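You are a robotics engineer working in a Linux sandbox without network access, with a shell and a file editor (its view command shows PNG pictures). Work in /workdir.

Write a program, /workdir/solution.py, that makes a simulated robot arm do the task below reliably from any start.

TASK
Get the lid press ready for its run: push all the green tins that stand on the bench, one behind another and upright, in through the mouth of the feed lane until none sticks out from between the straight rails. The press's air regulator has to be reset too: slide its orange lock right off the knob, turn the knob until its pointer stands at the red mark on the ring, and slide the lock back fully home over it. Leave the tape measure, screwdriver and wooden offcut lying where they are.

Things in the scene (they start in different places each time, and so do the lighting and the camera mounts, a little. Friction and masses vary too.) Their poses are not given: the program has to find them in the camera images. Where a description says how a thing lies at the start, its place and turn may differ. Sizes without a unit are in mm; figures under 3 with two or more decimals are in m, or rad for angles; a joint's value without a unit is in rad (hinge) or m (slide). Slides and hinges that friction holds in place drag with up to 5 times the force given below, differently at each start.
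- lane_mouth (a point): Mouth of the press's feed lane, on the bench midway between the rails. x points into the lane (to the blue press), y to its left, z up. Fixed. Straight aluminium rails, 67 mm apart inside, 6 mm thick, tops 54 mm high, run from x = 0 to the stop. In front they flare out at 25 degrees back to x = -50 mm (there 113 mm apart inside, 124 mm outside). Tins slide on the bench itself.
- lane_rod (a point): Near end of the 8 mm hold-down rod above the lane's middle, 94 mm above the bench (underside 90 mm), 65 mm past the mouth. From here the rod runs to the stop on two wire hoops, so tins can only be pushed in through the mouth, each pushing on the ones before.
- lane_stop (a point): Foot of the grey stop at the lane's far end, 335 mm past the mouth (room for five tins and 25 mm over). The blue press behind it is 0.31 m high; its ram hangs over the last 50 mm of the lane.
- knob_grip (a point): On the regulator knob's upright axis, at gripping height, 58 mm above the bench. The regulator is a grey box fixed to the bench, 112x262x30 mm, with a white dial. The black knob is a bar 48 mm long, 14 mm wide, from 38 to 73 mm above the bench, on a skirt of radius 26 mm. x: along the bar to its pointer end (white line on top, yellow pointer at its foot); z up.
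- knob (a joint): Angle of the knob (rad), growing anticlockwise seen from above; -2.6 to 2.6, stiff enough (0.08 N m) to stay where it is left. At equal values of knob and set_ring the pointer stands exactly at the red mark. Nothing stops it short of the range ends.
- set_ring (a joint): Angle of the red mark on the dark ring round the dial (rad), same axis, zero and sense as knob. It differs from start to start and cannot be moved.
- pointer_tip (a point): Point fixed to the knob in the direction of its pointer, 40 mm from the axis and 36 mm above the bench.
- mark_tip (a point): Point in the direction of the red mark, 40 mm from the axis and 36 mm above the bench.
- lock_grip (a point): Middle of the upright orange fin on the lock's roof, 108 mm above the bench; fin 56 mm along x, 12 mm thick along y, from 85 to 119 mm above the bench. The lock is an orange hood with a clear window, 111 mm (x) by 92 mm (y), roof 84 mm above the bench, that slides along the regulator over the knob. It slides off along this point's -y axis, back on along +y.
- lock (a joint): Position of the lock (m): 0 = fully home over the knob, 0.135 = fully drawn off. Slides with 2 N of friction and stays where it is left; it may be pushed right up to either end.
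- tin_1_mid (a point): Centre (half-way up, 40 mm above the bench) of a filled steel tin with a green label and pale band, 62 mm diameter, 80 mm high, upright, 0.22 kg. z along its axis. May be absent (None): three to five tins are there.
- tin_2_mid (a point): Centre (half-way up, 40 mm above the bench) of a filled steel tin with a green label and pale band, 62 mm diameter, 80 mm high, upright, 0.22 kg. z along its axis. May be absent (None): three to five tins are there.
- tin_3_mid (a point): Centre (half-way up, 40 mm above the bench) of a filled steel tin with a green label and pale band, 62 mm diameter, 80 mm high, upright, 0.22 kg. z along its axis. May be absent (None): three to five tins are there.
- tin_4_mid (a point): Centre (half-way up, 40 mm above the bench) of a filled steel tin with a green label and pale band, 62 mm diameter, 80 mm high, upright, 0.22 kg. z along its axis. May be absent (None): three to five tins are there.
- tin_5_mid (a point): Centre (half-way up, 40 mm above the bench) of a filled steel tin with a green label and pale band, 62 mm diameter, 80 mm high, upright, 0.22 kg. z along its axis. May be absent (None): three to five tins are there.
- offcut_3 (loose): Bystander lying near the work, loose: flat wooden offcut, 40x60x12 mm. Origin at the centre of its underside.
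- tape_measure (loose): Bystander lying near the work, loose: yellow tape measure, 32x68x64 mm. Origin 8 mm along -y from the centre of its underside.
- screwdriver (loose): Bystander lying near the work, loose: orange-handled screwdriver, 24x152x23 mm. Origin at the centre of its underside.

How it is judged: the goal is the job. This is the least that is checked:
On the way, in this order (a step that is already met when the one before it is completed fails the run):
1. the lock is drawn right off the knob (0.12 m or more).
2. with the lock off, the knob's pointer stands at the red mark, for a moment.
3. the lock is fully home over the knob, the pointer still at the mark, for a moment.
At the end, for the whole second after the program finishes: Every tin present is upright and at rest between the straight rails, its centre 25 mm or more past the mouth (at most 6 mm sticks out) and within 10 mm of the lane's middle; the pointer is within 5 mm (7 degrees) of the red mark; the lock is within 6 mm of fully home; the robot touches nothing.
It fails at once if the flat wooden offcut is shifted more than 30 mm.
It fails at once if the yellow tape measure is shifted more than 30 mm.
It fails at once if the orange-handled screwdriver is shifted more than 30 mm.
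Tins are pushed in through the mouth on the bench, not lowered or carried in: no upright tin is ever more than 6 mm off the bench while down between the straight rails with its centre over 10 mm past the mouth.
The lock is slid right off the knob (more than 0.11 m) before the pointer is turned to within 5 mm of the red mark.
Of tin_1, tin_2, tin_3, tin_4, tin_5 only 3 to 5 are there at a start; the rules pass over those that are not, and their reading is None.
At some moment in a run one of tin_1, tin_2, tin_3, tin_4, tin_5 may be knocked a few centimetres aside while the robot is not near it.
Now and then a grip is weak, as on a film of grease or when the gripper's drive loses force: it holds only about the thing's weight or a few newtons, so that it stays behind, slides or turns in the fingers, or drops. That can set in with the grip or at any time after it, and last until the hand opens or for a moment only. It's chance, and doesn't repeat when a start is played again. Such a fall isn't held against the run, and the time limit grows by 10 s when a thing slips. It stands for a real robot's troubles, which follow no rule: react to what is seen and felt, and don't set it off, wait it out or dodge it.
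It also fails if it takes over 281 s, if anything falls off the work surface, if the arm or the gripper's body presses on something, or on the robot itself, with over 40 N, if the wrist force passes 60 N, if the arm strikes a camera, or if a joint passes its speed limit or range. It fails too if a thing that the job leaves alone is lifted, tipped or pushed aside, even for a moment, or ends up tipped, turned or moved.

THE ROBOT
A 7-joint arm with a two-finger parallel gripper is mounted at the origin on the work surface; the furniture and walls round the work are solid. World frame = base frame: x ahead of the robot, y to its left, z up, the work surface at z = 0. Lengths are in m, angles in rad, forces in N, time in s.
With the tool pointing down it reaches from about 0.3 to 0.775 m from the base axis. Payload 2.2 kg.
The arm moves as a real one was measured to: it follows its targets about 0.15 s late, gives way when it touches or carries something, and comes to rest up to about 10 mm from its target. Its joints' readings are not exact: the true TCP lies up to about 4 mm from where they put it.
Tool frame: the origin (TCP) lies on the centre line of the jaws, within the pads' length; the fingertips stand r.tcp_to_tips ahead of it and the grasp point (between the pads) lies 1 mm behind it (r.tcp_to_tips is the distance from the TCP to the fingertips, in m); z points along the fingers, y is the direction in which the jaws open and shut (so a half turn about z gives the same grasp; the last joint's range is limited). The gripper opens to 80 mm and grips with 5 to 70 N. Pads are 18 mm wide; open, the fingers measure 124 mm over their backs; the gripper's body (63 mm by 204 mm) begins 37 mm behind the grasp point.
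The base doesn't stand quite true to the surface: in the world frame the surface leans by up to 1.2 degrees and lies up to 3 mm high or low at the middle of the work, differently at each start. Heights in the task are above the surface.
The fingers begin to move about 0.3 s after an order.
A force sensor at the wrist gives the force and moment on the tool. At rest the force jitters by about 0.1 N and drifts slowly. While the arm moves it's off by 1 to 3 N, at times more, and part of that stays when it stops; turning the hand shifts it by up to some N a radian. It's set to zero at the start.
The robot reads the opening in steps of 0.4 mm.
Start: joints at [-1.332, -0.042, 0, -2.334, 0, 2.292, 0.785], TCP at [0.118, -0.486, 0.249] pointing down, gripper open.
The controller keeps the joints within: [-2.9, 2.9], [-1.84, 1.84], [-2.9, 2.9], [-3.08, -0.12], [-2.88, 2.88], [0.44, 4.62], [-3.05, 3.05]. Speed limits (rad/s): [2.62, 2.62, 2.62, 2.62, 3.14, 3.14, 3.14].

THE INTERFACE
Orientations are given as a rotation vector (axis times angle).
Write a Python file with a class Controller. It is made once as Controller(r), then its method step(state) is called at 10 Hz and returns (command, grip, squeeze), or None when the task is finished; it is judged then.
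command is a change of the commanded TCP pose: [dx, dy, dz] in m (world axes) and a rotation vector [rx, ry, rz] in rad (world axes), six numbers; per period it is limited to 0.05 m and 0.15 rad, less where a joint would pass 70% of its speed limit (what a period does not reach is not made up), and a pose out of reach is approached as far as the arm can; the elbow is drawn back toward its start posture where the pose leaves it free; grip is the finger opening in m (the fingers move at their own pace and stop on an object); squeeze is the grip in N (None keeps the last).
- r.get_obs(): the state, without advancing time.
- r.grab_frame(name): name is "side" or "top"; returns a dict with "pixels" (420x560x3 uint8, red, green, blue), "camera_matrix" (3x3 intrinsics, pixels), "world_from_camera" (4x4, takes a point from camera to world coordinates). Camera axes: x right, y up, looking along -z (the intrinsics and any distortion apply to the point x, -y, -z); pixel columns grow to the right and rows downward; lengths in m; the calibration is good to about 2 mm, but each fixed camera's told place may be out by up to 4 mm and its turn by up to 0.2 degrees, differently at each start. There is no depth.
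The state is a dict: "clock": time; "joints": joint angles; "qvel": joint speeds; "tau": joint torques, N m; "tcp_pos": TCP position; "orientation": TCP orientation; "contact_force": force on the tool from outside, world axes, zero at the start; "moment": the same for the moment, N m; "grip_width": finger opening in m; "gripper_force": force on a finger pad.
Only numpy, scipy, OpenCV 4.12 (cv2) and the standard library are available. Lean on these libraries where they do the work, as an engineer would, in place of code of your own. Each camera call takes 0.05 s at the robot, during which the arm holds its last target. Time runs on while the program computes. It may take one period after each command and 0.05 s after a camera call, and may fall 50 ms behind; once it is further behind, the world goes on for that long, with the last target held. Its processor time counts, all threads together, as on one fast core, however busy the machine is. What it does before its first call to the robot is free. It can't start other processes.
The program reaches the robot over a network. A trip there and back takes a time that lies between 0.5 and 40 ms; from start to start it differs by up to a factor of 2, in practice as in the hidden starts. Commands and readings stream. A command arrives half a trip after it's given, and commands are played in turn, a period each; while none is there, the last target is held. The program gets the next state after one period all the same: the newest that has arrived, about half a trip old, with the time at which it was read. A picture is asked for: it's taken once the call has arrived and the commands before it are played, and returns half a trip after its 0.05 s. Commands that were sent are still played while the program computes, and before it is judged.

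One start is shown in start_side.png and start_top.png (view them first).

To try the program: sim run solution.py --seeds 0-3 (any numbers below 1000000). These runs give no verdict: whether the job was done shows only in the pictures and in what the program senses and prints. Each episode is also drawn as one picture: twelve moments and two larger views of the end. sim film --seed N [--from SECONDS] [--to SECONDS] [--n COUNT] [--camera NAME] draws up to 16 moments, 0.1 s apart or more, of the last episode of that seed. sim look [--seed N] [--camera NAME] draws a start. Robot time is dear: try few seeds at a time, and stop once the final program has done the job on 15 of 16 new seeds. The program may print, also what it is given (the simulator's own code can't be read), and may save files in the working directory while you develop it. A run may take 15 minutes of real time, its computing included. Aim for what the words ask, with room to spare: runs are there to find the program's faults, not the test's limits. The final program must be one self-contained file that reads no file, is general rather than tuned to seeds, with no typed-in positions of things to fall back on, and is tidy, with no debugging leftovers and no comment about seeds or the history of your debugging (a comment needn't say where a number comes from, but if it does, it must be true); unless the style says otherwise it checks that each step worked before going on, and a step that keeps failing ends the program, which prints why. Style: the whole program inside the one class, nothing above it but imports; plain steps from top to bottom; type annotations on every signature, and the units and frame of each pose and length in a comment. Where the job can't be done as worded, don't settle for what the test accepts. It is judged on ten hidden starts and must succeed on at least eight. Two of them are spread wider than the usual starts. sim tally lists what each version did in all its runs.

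View /workdir/start_side.png

View /workdir/start_top.png

```bash
cd /workdir; ls -la; sim --help; sim run --help; sim look --help; sim film --help; nproc; python3 -c "import scipy,cv2,numpy;print(scipy.__version__,cv2.__version__,numpy.__version__)"
```

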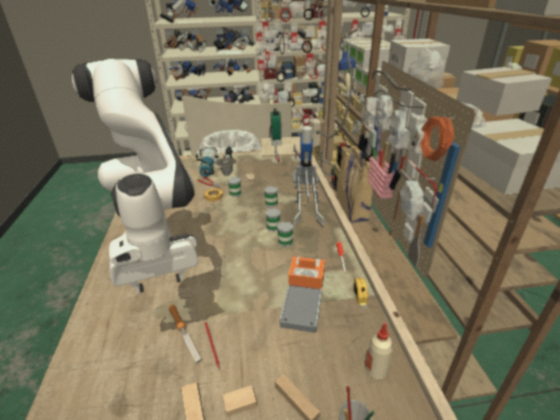

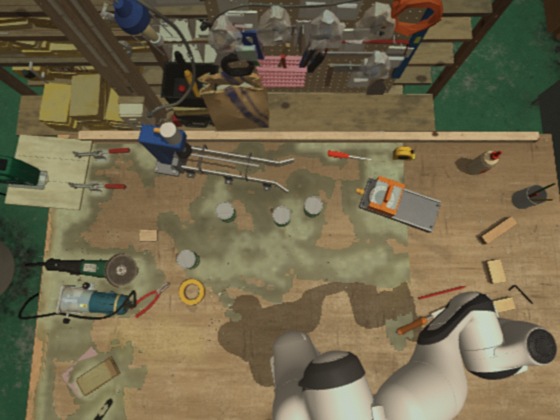

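```text
total 676
drwxr-xr-x  3 agent agent   4096 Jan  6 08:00 .
drwxr-xr-x 23 root  root    4096 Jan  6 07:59 ..
drwxr-xr-x  2 agent agent   4096 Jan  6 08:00 pics
-rw-r--r--  1 agent agent 341265 Jan  1  1970 start_side.png
-rw-r--r--  1 agent agent 332102 Jan  1  1970 start_top.png
usage: sim [-h] {run,look,film,tally} ...

positional arguments:
  {run,look,film,tally}

options:
  -h, --help            show this help message and exit
usage: sim run [-h] [--seeds SEEDS] [--film] program

positional arguments:
  program

options:
  -h, --help     show this help message and exit
  --seeds SEEDS
  --film
usage: sim look [-h] [--seed SEED] [--camera CAMERA]

options:
  -h, --help       show this help message and exit
  --seed SEED
  --camera CAMERA
usage: sim film [-h] [--seed SEED] [--from START] [--to STOP] [--n N]
                [--camera CAMERA]

options:
  -h, --help       show this help message and exit
  --seed SEED
  --from START
  --to STOP
  --n N
  --camera CAMERA
4
1.16.1 4.12.0 2.3.5
```

```bash
cd /workdir; for s in 0 1 2; do sim look --seed $s; done; sim look --seed 1 --camera top; ls -la pics; sim tally; python3 -c "import matplotlib" ; pip list 2>/dev/null
```

```text
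picture: /workdir/pics/look_1.png
picture: /workdir/pics/look_2.png
picture: /workdir/pics/look_3.png
picture: /workdir/pics/look_4.png
total 1360
drwxr-xr-x 2 agent agent   4096 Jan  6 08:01 .
drwxr-xr-x 3 agent agent   4096 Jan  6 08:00 ..
-rw-r--r-- 1 agent agent 341536 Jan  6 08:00 look_1.png
-rw-r--r-- 1 agent agent 344390 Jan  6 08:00 look_2.png
-rw-r--r-- 1 agent agent 350471 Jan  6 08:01 look_3.png
-rw-r--r-- 1 agent agent 339470 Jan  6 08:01 look_4.png
no runs yet
Traceback (most recent call last):
  File "<string>", line 1, in <module>
    import matplotlib
ModuleNotFoundError: No module named 'matplotlib'
```

```bash
cd /workdir; mkdir -p data; cat > cap.py <<'E'
import numpy as np, pickle, time, os
class Controller:
    def __init__(s, r):
        s.r=r
        d={n:[r.grab_frame(n) for _ in range(3)] for n in ('top','side')}
        d['obs']=r.get_obs(); d['tips']=r.tcp_to_tips
        k=len(os.listdir('data'))
        pickle.dump(d,open('data/c%02d.pkl'%k,'wb'))
        print(k,d['obs'],d['tips'],[a for a in dir(r) if a[0]!='_'])
        for n in ('top','side'):
            print({a:b for a,b in d[n][0].items() if a!='pixels'})
    def step(s,st): return None
E
sim run cap.py --seeds 0-0; ls data pics
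```

```text
seed 0: ran (1.65 s)
  peaks (forces smoothed over 0.04 s; joint_speed as a share of its limit): {'wrist_N': 0.05, 'joint_speed': 0.0}
  printed:
    0 {'clock': 0.35, 'joints': array([-1.33210551e+00, -4.26515660e-02,  1.01442111e-04, -2.33738281e+00,
           -6.33555249e-06,  2.29224989e+00,  7.85392558e-01]), 'qvel': array([ 0.0004156 , -0.00042069, -0.00335577,  0.00124478, -0.00073604,
            0.00065978,  0.00046634]), 'tau': array([ -0.06376436, -26.74975154,  -0.10375676,  21.48398128,
             0.47761464,   2.4786125 ,   0.03840302]), 'tcp_pos': array([ 0.11797142, -0.48461202,  0.2482843 ]), 'orientation': array([-2.4690355 ,  1.94007038,  0.00307207]), 'contact_force': array([0.09161145, 0.32687614, 0.04629389]), 'moment': array([ 0.00372288,  0.00632596, -0.0029421 ]), 'gripper_force': 0.0, 'grip_width': 0.080514} 0.008 ['Unreachable', 'get_obs', 'grab_frame', 'tcp_to_tips']
    {'camera_matrix': array([[401.04257664,   0.        , 281.12867474],
           [  0.        , 401.04257664, 206.39848227],
           [  0.        ,   0.        ,   1.        ]]), 'world_from_camera': array([[ 0.00399736,  0.98170091, -0.19038737,  0.27293653],
           [-0.99995564,  0.00230023, -0.00913425,  0.0577225 ],
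           [-0.00852916,  0.19041544,  0.98166655,  1.39218405],
           [ 0.        ,  0.        ,  0.        ,  1.        ]])}
    {'camera_matrix': array([[356.468263  ,   0.        , 279.6675951 ],
           [  0.        , 356.468263  , 205.66184253],
           [  0.        ,   0.        ,   1.        ]]), 'world_from_camera': array([[ 0.98492915,  0.10815262, -0.13497253,  0.3134295 ],
           [-0.17165658,  0.51568844, -0.83940423, -1.16250871],
           [-0.02118   ,  0.84992261,  0.52648168,  0.85214739],
           [ 0.        ,  0.        ,  0.        ,  1.        ]])}
1 run
data:
c00.pkl

pics:
look_1.png
look_2.png
look_3.png
look_4.png
```

```bash
cd /workdir; sed -i '/print({a:b/d; /for n in (.top.,.side.):$/d; s/print(k,.*/print(k)/' cap.py; cat cap.py; for s in $(seq 1 15); do sim run cap.py --seeds $s-$s | tr '\n' ' '; echo; done
cat > view.py <<'E'
import pickle,cv2,numpy as np,sys
def load(k): return pickle.load(open('data/c%02d.pkl'%k,'rb'))
if __name__=='__main__':
  for n in ('top','side'):
    ims=[load(k)[n][0]['pixels'][...,::-1] for k in range(16)]
    if n=='top': ims=[i[70:350,60:500] for i in ims]
    else: ims=[i[100:380,100:440] for i in ims]
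    cv2.imwrite('m_%s.png'%n,np.vstack([np.hstack(ims[i*4:i*4+4]) for i in range(4)]))
E
python3 view.py
```

View /workdir/m_top.png

View /workdir/m_side.png

```text
import numpy as np, pickle, time, os
class Controller:
    def __init__(s, r):
        s.r=r
        d={n:[r.grab_frame(n) for _ in range(3)] for n in ('top','side')}
        d['obs']=r.get_obs(); d['tips']=r.tcp_to_tips
        k=len(os.listdir('data'))
        pickle.dump(d,open('data/c%02d.pkl'%k,'wb'))
        print(k)
    def step(s,st): return None
seed 1: ran (1.68 s)   peaks (forces smoothed over 0.04 s; joint_speed as a share of its limit): {'wrist_N': 0.05, 'joint_speed': 0.0}   printed:     1 1 run 
seed 2: ran (1.68 s)   peaks (forces smoothed over 0.04 s; joint_speed as a share of its limit): {'wrist_N': 0.07, 'joint_speed': 0.0}   printed:     2 1 run 
seed 3: ran (1.65 s)   peaks (forces smoothed over 0.04 s; joint_speed as a share of its limit): {'wrist_N': 0.05, 'joint_speed': 0.0}   printed:     3 1 run 
seed 4: ran (1.66 s)   peaks (forces smoothed over 0.04 s; joint_speed as a share of its limit): {'wrist_N': 0.04, 'joint_speed': 0.0}   printed:     4 1 run 
seed 5: ran (1.66 s)   peaks (forces smoothed over 0.04 s; joint_speed as a share of its limit): {'wrist_N': 0.06, 'joint_speed': 0.0}   printed:     5 1 run 
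seed 6: ran (1.66 s)   peaks (forces smoothed over 0.04 s; joint_speed as a share of its limit): {'wrist_N': 0.05, 'joint_speed': 0.0}   printed:     6 1 run 
seed 7: ran (1.67 s)   peaks (forces smoothed over 0.04 s; joint_speed as a share of its limit): {'wrist_N': 0.08, 'joint_speed': 0.0}   printed:     7 1 run 
seed 8: ran (1.67 s)   peaks (forces smoothed over 0.04 s; joint_speed as a share of its limit): {'wrist_N': 0.05, 'joint_speed': 0.0}   printed:     8 1 run 
seed 9: ran (1.69 s)   peaks (forces smoothed over 0.04 s; joint_speed as a share of its limit): {'wrist_N': 0.07, 'joint_speed': 0.0}   printed:     9 1 run 
seed 10: ran (1.67 s)   peaks (forces smoothed over 0.04 s; joint_speed as a share of its limit): {'wrist_N': 0.05, 'joint_speed': 0.0}   printed:     10 1 run 
seed 11: ran (1.68 s)   peaks (forces smoothed over 0.04 s; joint_speed as a share of its limit): {'wrist_N': 0.07, 'joint_speed': 0.0}   printed:     11 1 run 
seed 12: ran (1.67 s)   peaks (forces smoothed over 0.04 s; joint_speed as a share of its limit): {'wrist_N': 0.08, 'joint_speed': 0.0}   printed:     12 1 run 
seed 13: ran (1.67 s)   peaks (forces smoothed over 0.04 s; joint_speed as a share of its limit): {'wrist_N': 0.05, 'joint_speed': 0.0}   printed:     13 1 run 
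seed 14: ran (1.67 s)   peaks (forces smoothed over 0.04 s; joint_speed as a share of its limit): {'wrist_N': 0.06, 'joint_speed': 0.0}   printed:     14 1 run 
seed 15: ran (1.69 s)   peaks (forces smoothed over 0.04 s; joint_speed as a share of its limit): {'wrist_N': 0.05, 'joint_speed': 0.0}   printed:     15 1 run
```

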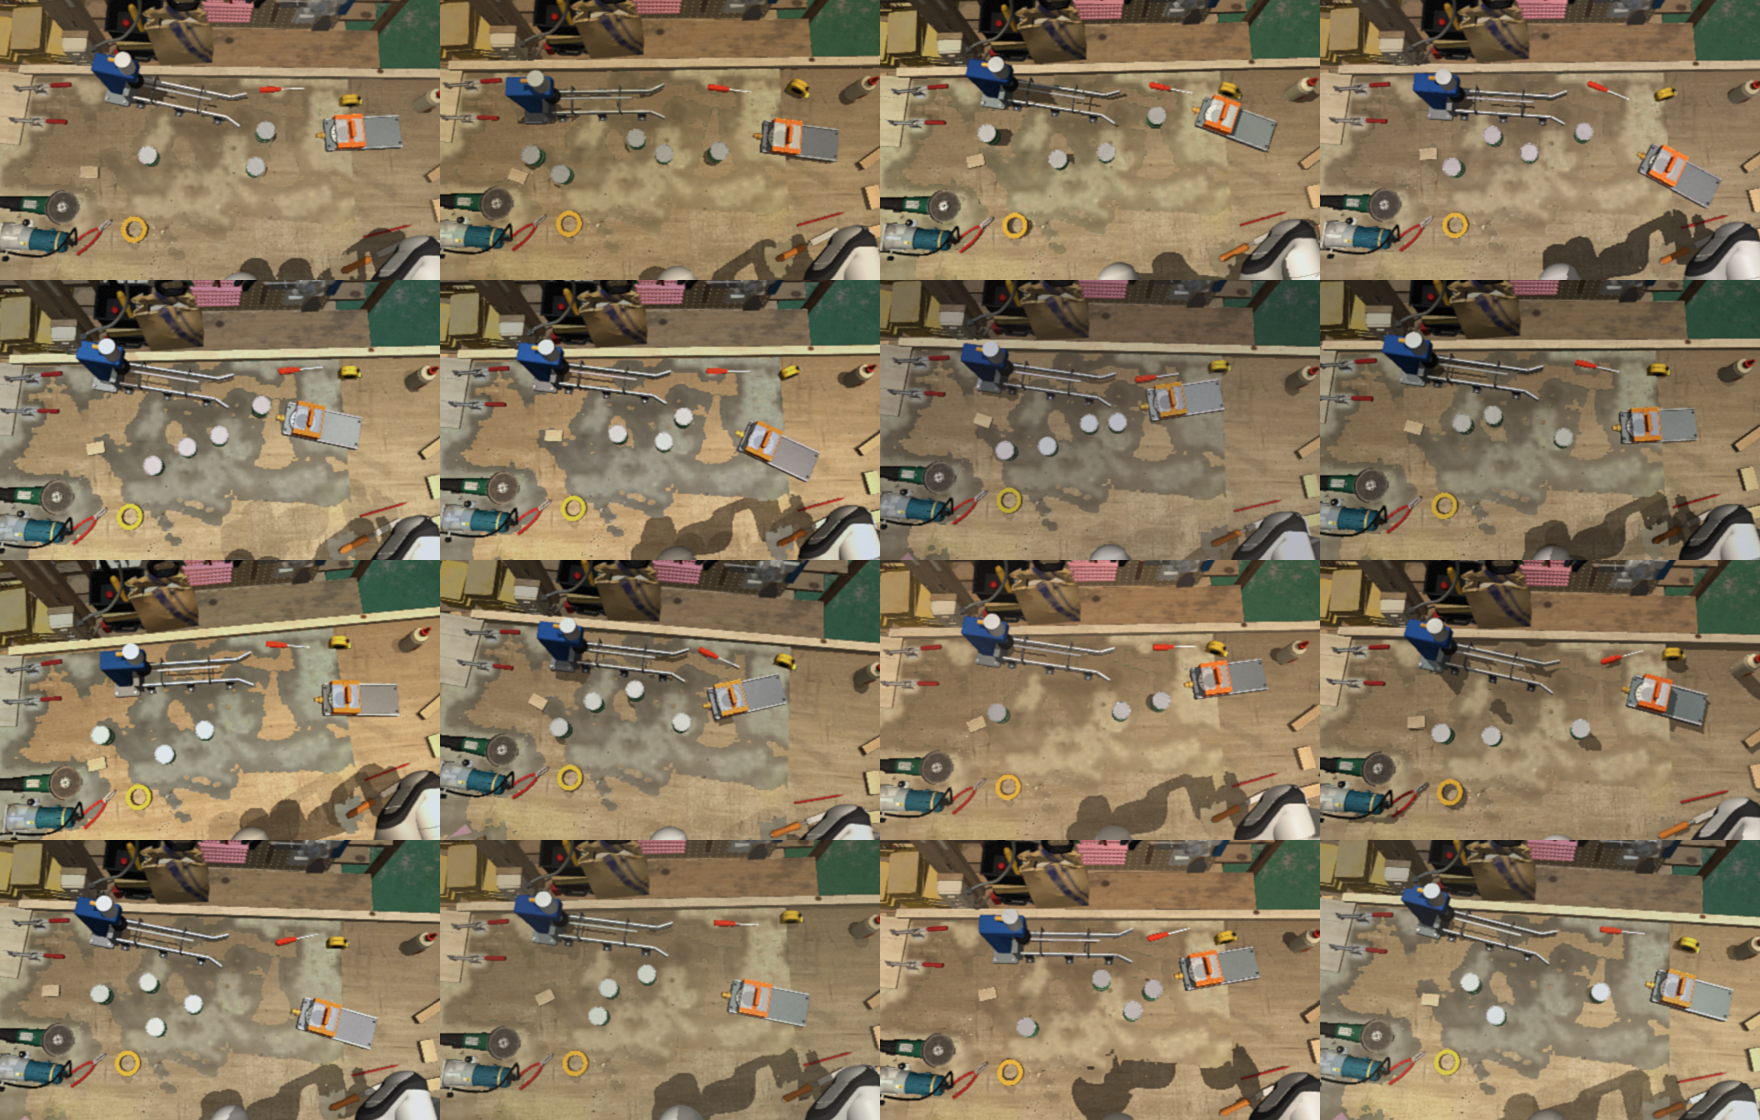

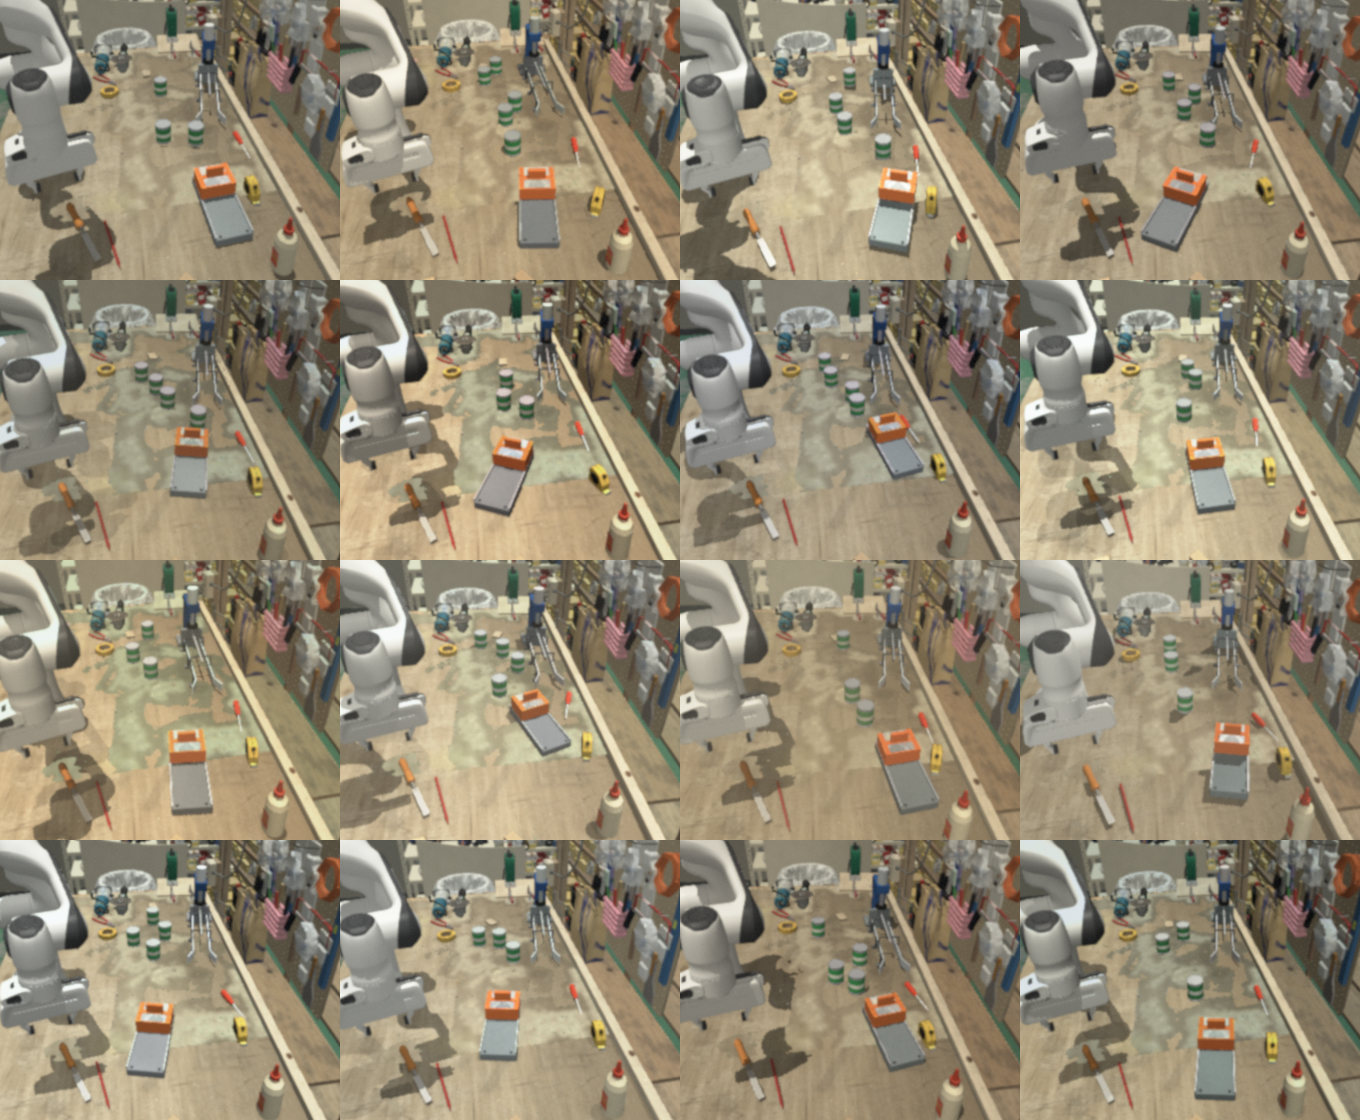

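```bash
cd /workdir; cat >> view.py <<'E'
def proj(f,P):
    T=np.linalg.inv(f['world_from_camera']); c=np.asarray(P)@T[:3,:3].T+T[:3,3]
    K=f['camera_matrix']
    return np.stack([K[0,0]*c[...,0]/-c[...,2]+K[0,2],K[1,1]*c[...,1]/c[...,2]+K[1,2]],-1)
def avg(d,n):
    f=dict(d[n][0]); f['pixels']=np.mean([x['pixels'] for x in d[n]],0).astype(np.uint8); return f
def ortho(f,z,x0,x1,y0,y1,res):
    xs=np.arange(x1,x0,-res); ys=np.arange(y1,y0,-res)
    X,Y=np.meshgrid(xs,ys,indexing='ij')
    uv=proj(f,np.stack([X,Y,X*0+z],-1)).astype(np.float32)
    return cv2.remap(f['pixels'],uv[...,0],uv[...,1],cv2.INTER_CUBIC)[...,::-1].copy()
E
python3 - <<'E'
from view import *
d=load(1); print(d['top'][0].keys(), np.std(d['top'][0]['pixels'].astype(float)-d['top'][1]['pixels'])/1.41)
o=[]
for k in (1,3):
    im=ortho(avg(load(k),'top'),0.054,0.3,0.85,-0.55,0.6,0.00075)
    for x in np.arange(0.3,0.85,.1): cv2.putText(im,'%.1f'%x,(0,int((.85-x)/.00075)),0,.5,(0,255,255))
    for y in np.arange(-.5,0.6,.1): cv2.putText(im,'|%.1f'%y,(int((.6-y)/.00075),15),0,.5,(0,255,255))
    o.append(im)
cv2.imwrite('a.png',np.vstack(o))
cv2.imwrite('b.png',cv2.resize(avg(load(1),'side')['pixels'][100:370,200:400,::-1],None,fx=5,fy=5,interpolation=cv2.INTER_CUBIC))
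for k in range(16): print(load(k)['top'][0]['world_from_camera'][:3,3].round(3),load(k)['side'][0]['world_from_camera'][:3,3].round(3),load(k)['top'][0]['camera_matrix'][0,0])
E
```

View /workdir/a.png

View /workdir/b.png

```text
dict_keys(['pixels', 'camera_matrix', 'world_from_camera']) 0.8930098870485261
[0.273 0.058 1.392] [ 0.313 -1.163  0.852] 401.0425766391983
[0.298 0.063 1.39 ] [ 0.345 -1.147  0.89 ] 401.0425766391983
[0.254 0.036 1.411] [ 0.332 -1.166  0.862] 401.0425766391983
[0.247 0.047 1.401] [ 0.296 -1.162  0.863] 401.0425766391983
[0.293 0.065 1.39 ] [ 0.33  -1.143  0.896] 401.0425766391983
[0.251 0.037 1.412] [ 0.343 -1.173  0.849] 401.0425766391983
[0.279 0.037 1.419] [ 0.329 -1.163  0.886] 401.0425766391983
[0.264 0.049 1.382] [ 0.307 -1.187  0.835] 401.0425766391983
[0.259 0.071 1.405] [ 0.348 -1.142  0.881] 401.0425766391983
[0.266 0.065 1.412] [ 0.344 -1.167  0.881] 401.0425766391983
[0.282 0.048 1.421] [ 0.34  -1.141  0.856] 401.0425766391983
[0.242 0.068 1.379] [ 0.311 -1.15   0.869] 401.0425766391983
[0.237 0.066 1.414] [ 0.325 -1.157  0.892] 401.0425766391983
[0.29  0.038 1.394] [ 0.35  -1.175  0.861] 401.0425766391983
[0.238 0.065 1.381] [ 0.338 -1.132  0.874] 401.0425766391983
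[0.248 0.024 1.378] [ 0.343 -1.184  0.858] 401.0425766391983
```

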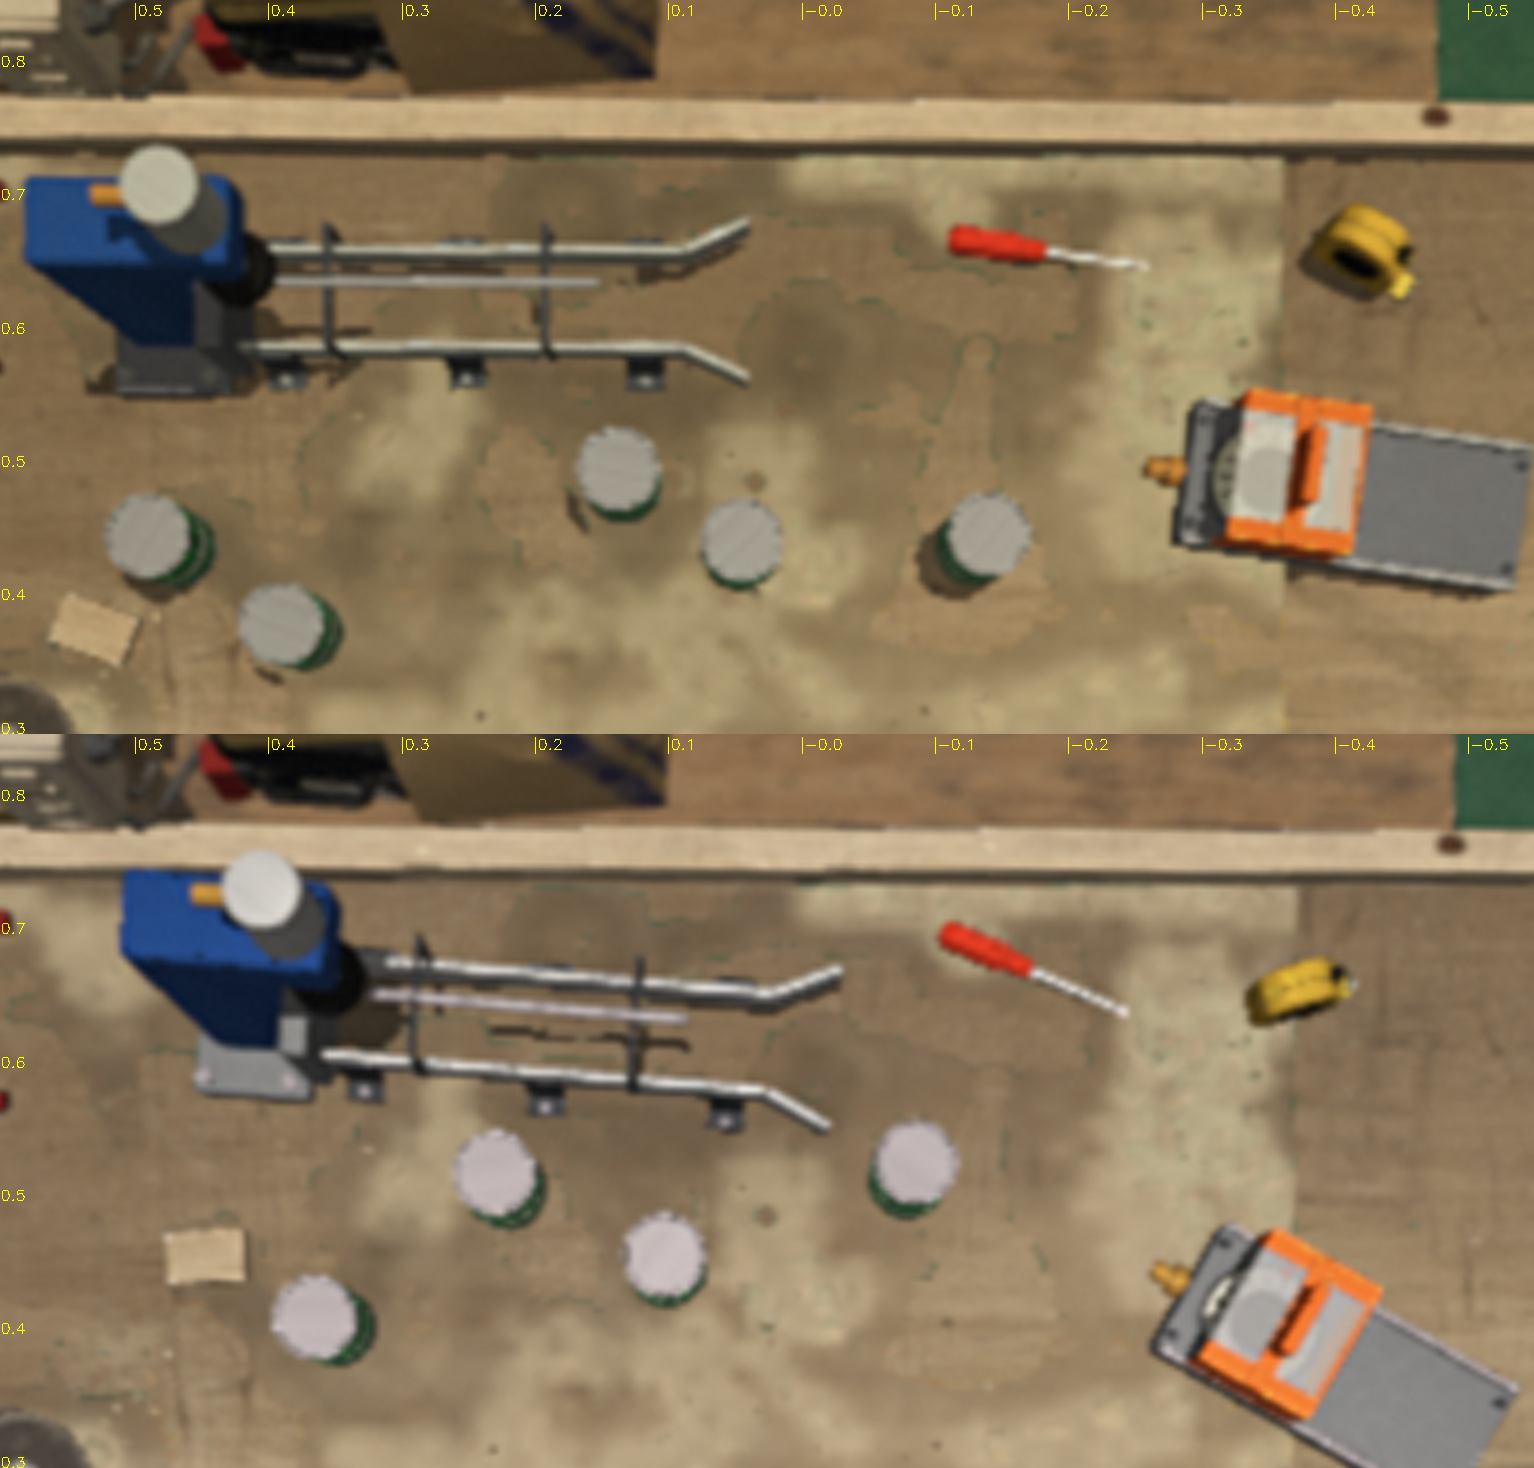

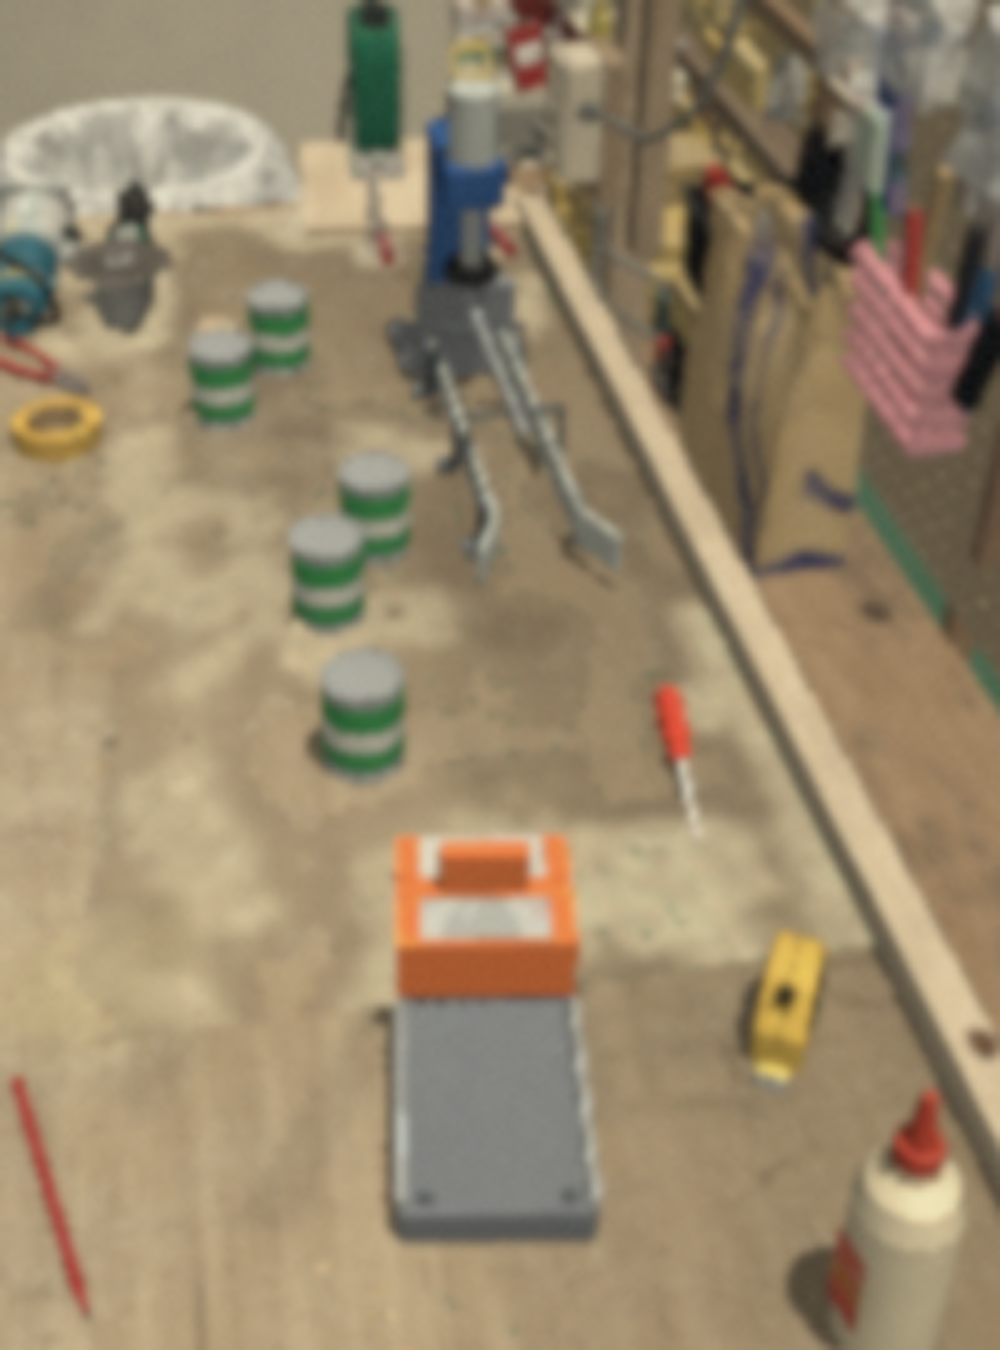

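```bash
cd /workdir; python3 - <<'E'
from view import *
o=[ortho(avg(load(k),'top'),0.03,0.35,0.75,-0.5,0.15,0.0013) for k in range(16)]
cv2.imwrite('a.png',np.vstack([np.hstack(o[i*4:i*4+4]) for i in range(4)]))
o=[]
for k in (0,5,6,9,10,14):
    f=avg(load(k),'top'); p=f['pixels'].astype(int)
    m=((p[...,0]-p[...,2]>120)&(p[...,0]>1.5*p[...,1])).astype(np.uint8); m[:150]=0;m[280:]=0;m[:,:330]=0
    v,u=np.nonzero(m); u=int(np.median(u));v=int(np.median(v))
    o.append(cv2.resize(f['pixels'][v-35:v+35,u-40:u+65,::-1],None,fx=6,fy=6,interpolation=cv2.INTER_CUBIC))
cv2.imwrite('b.png',np.vstack([np.hstack(o[:3]),np.hstack(o[3:])]))
E
```

View /workdir/a.png

View /workdir/b.png

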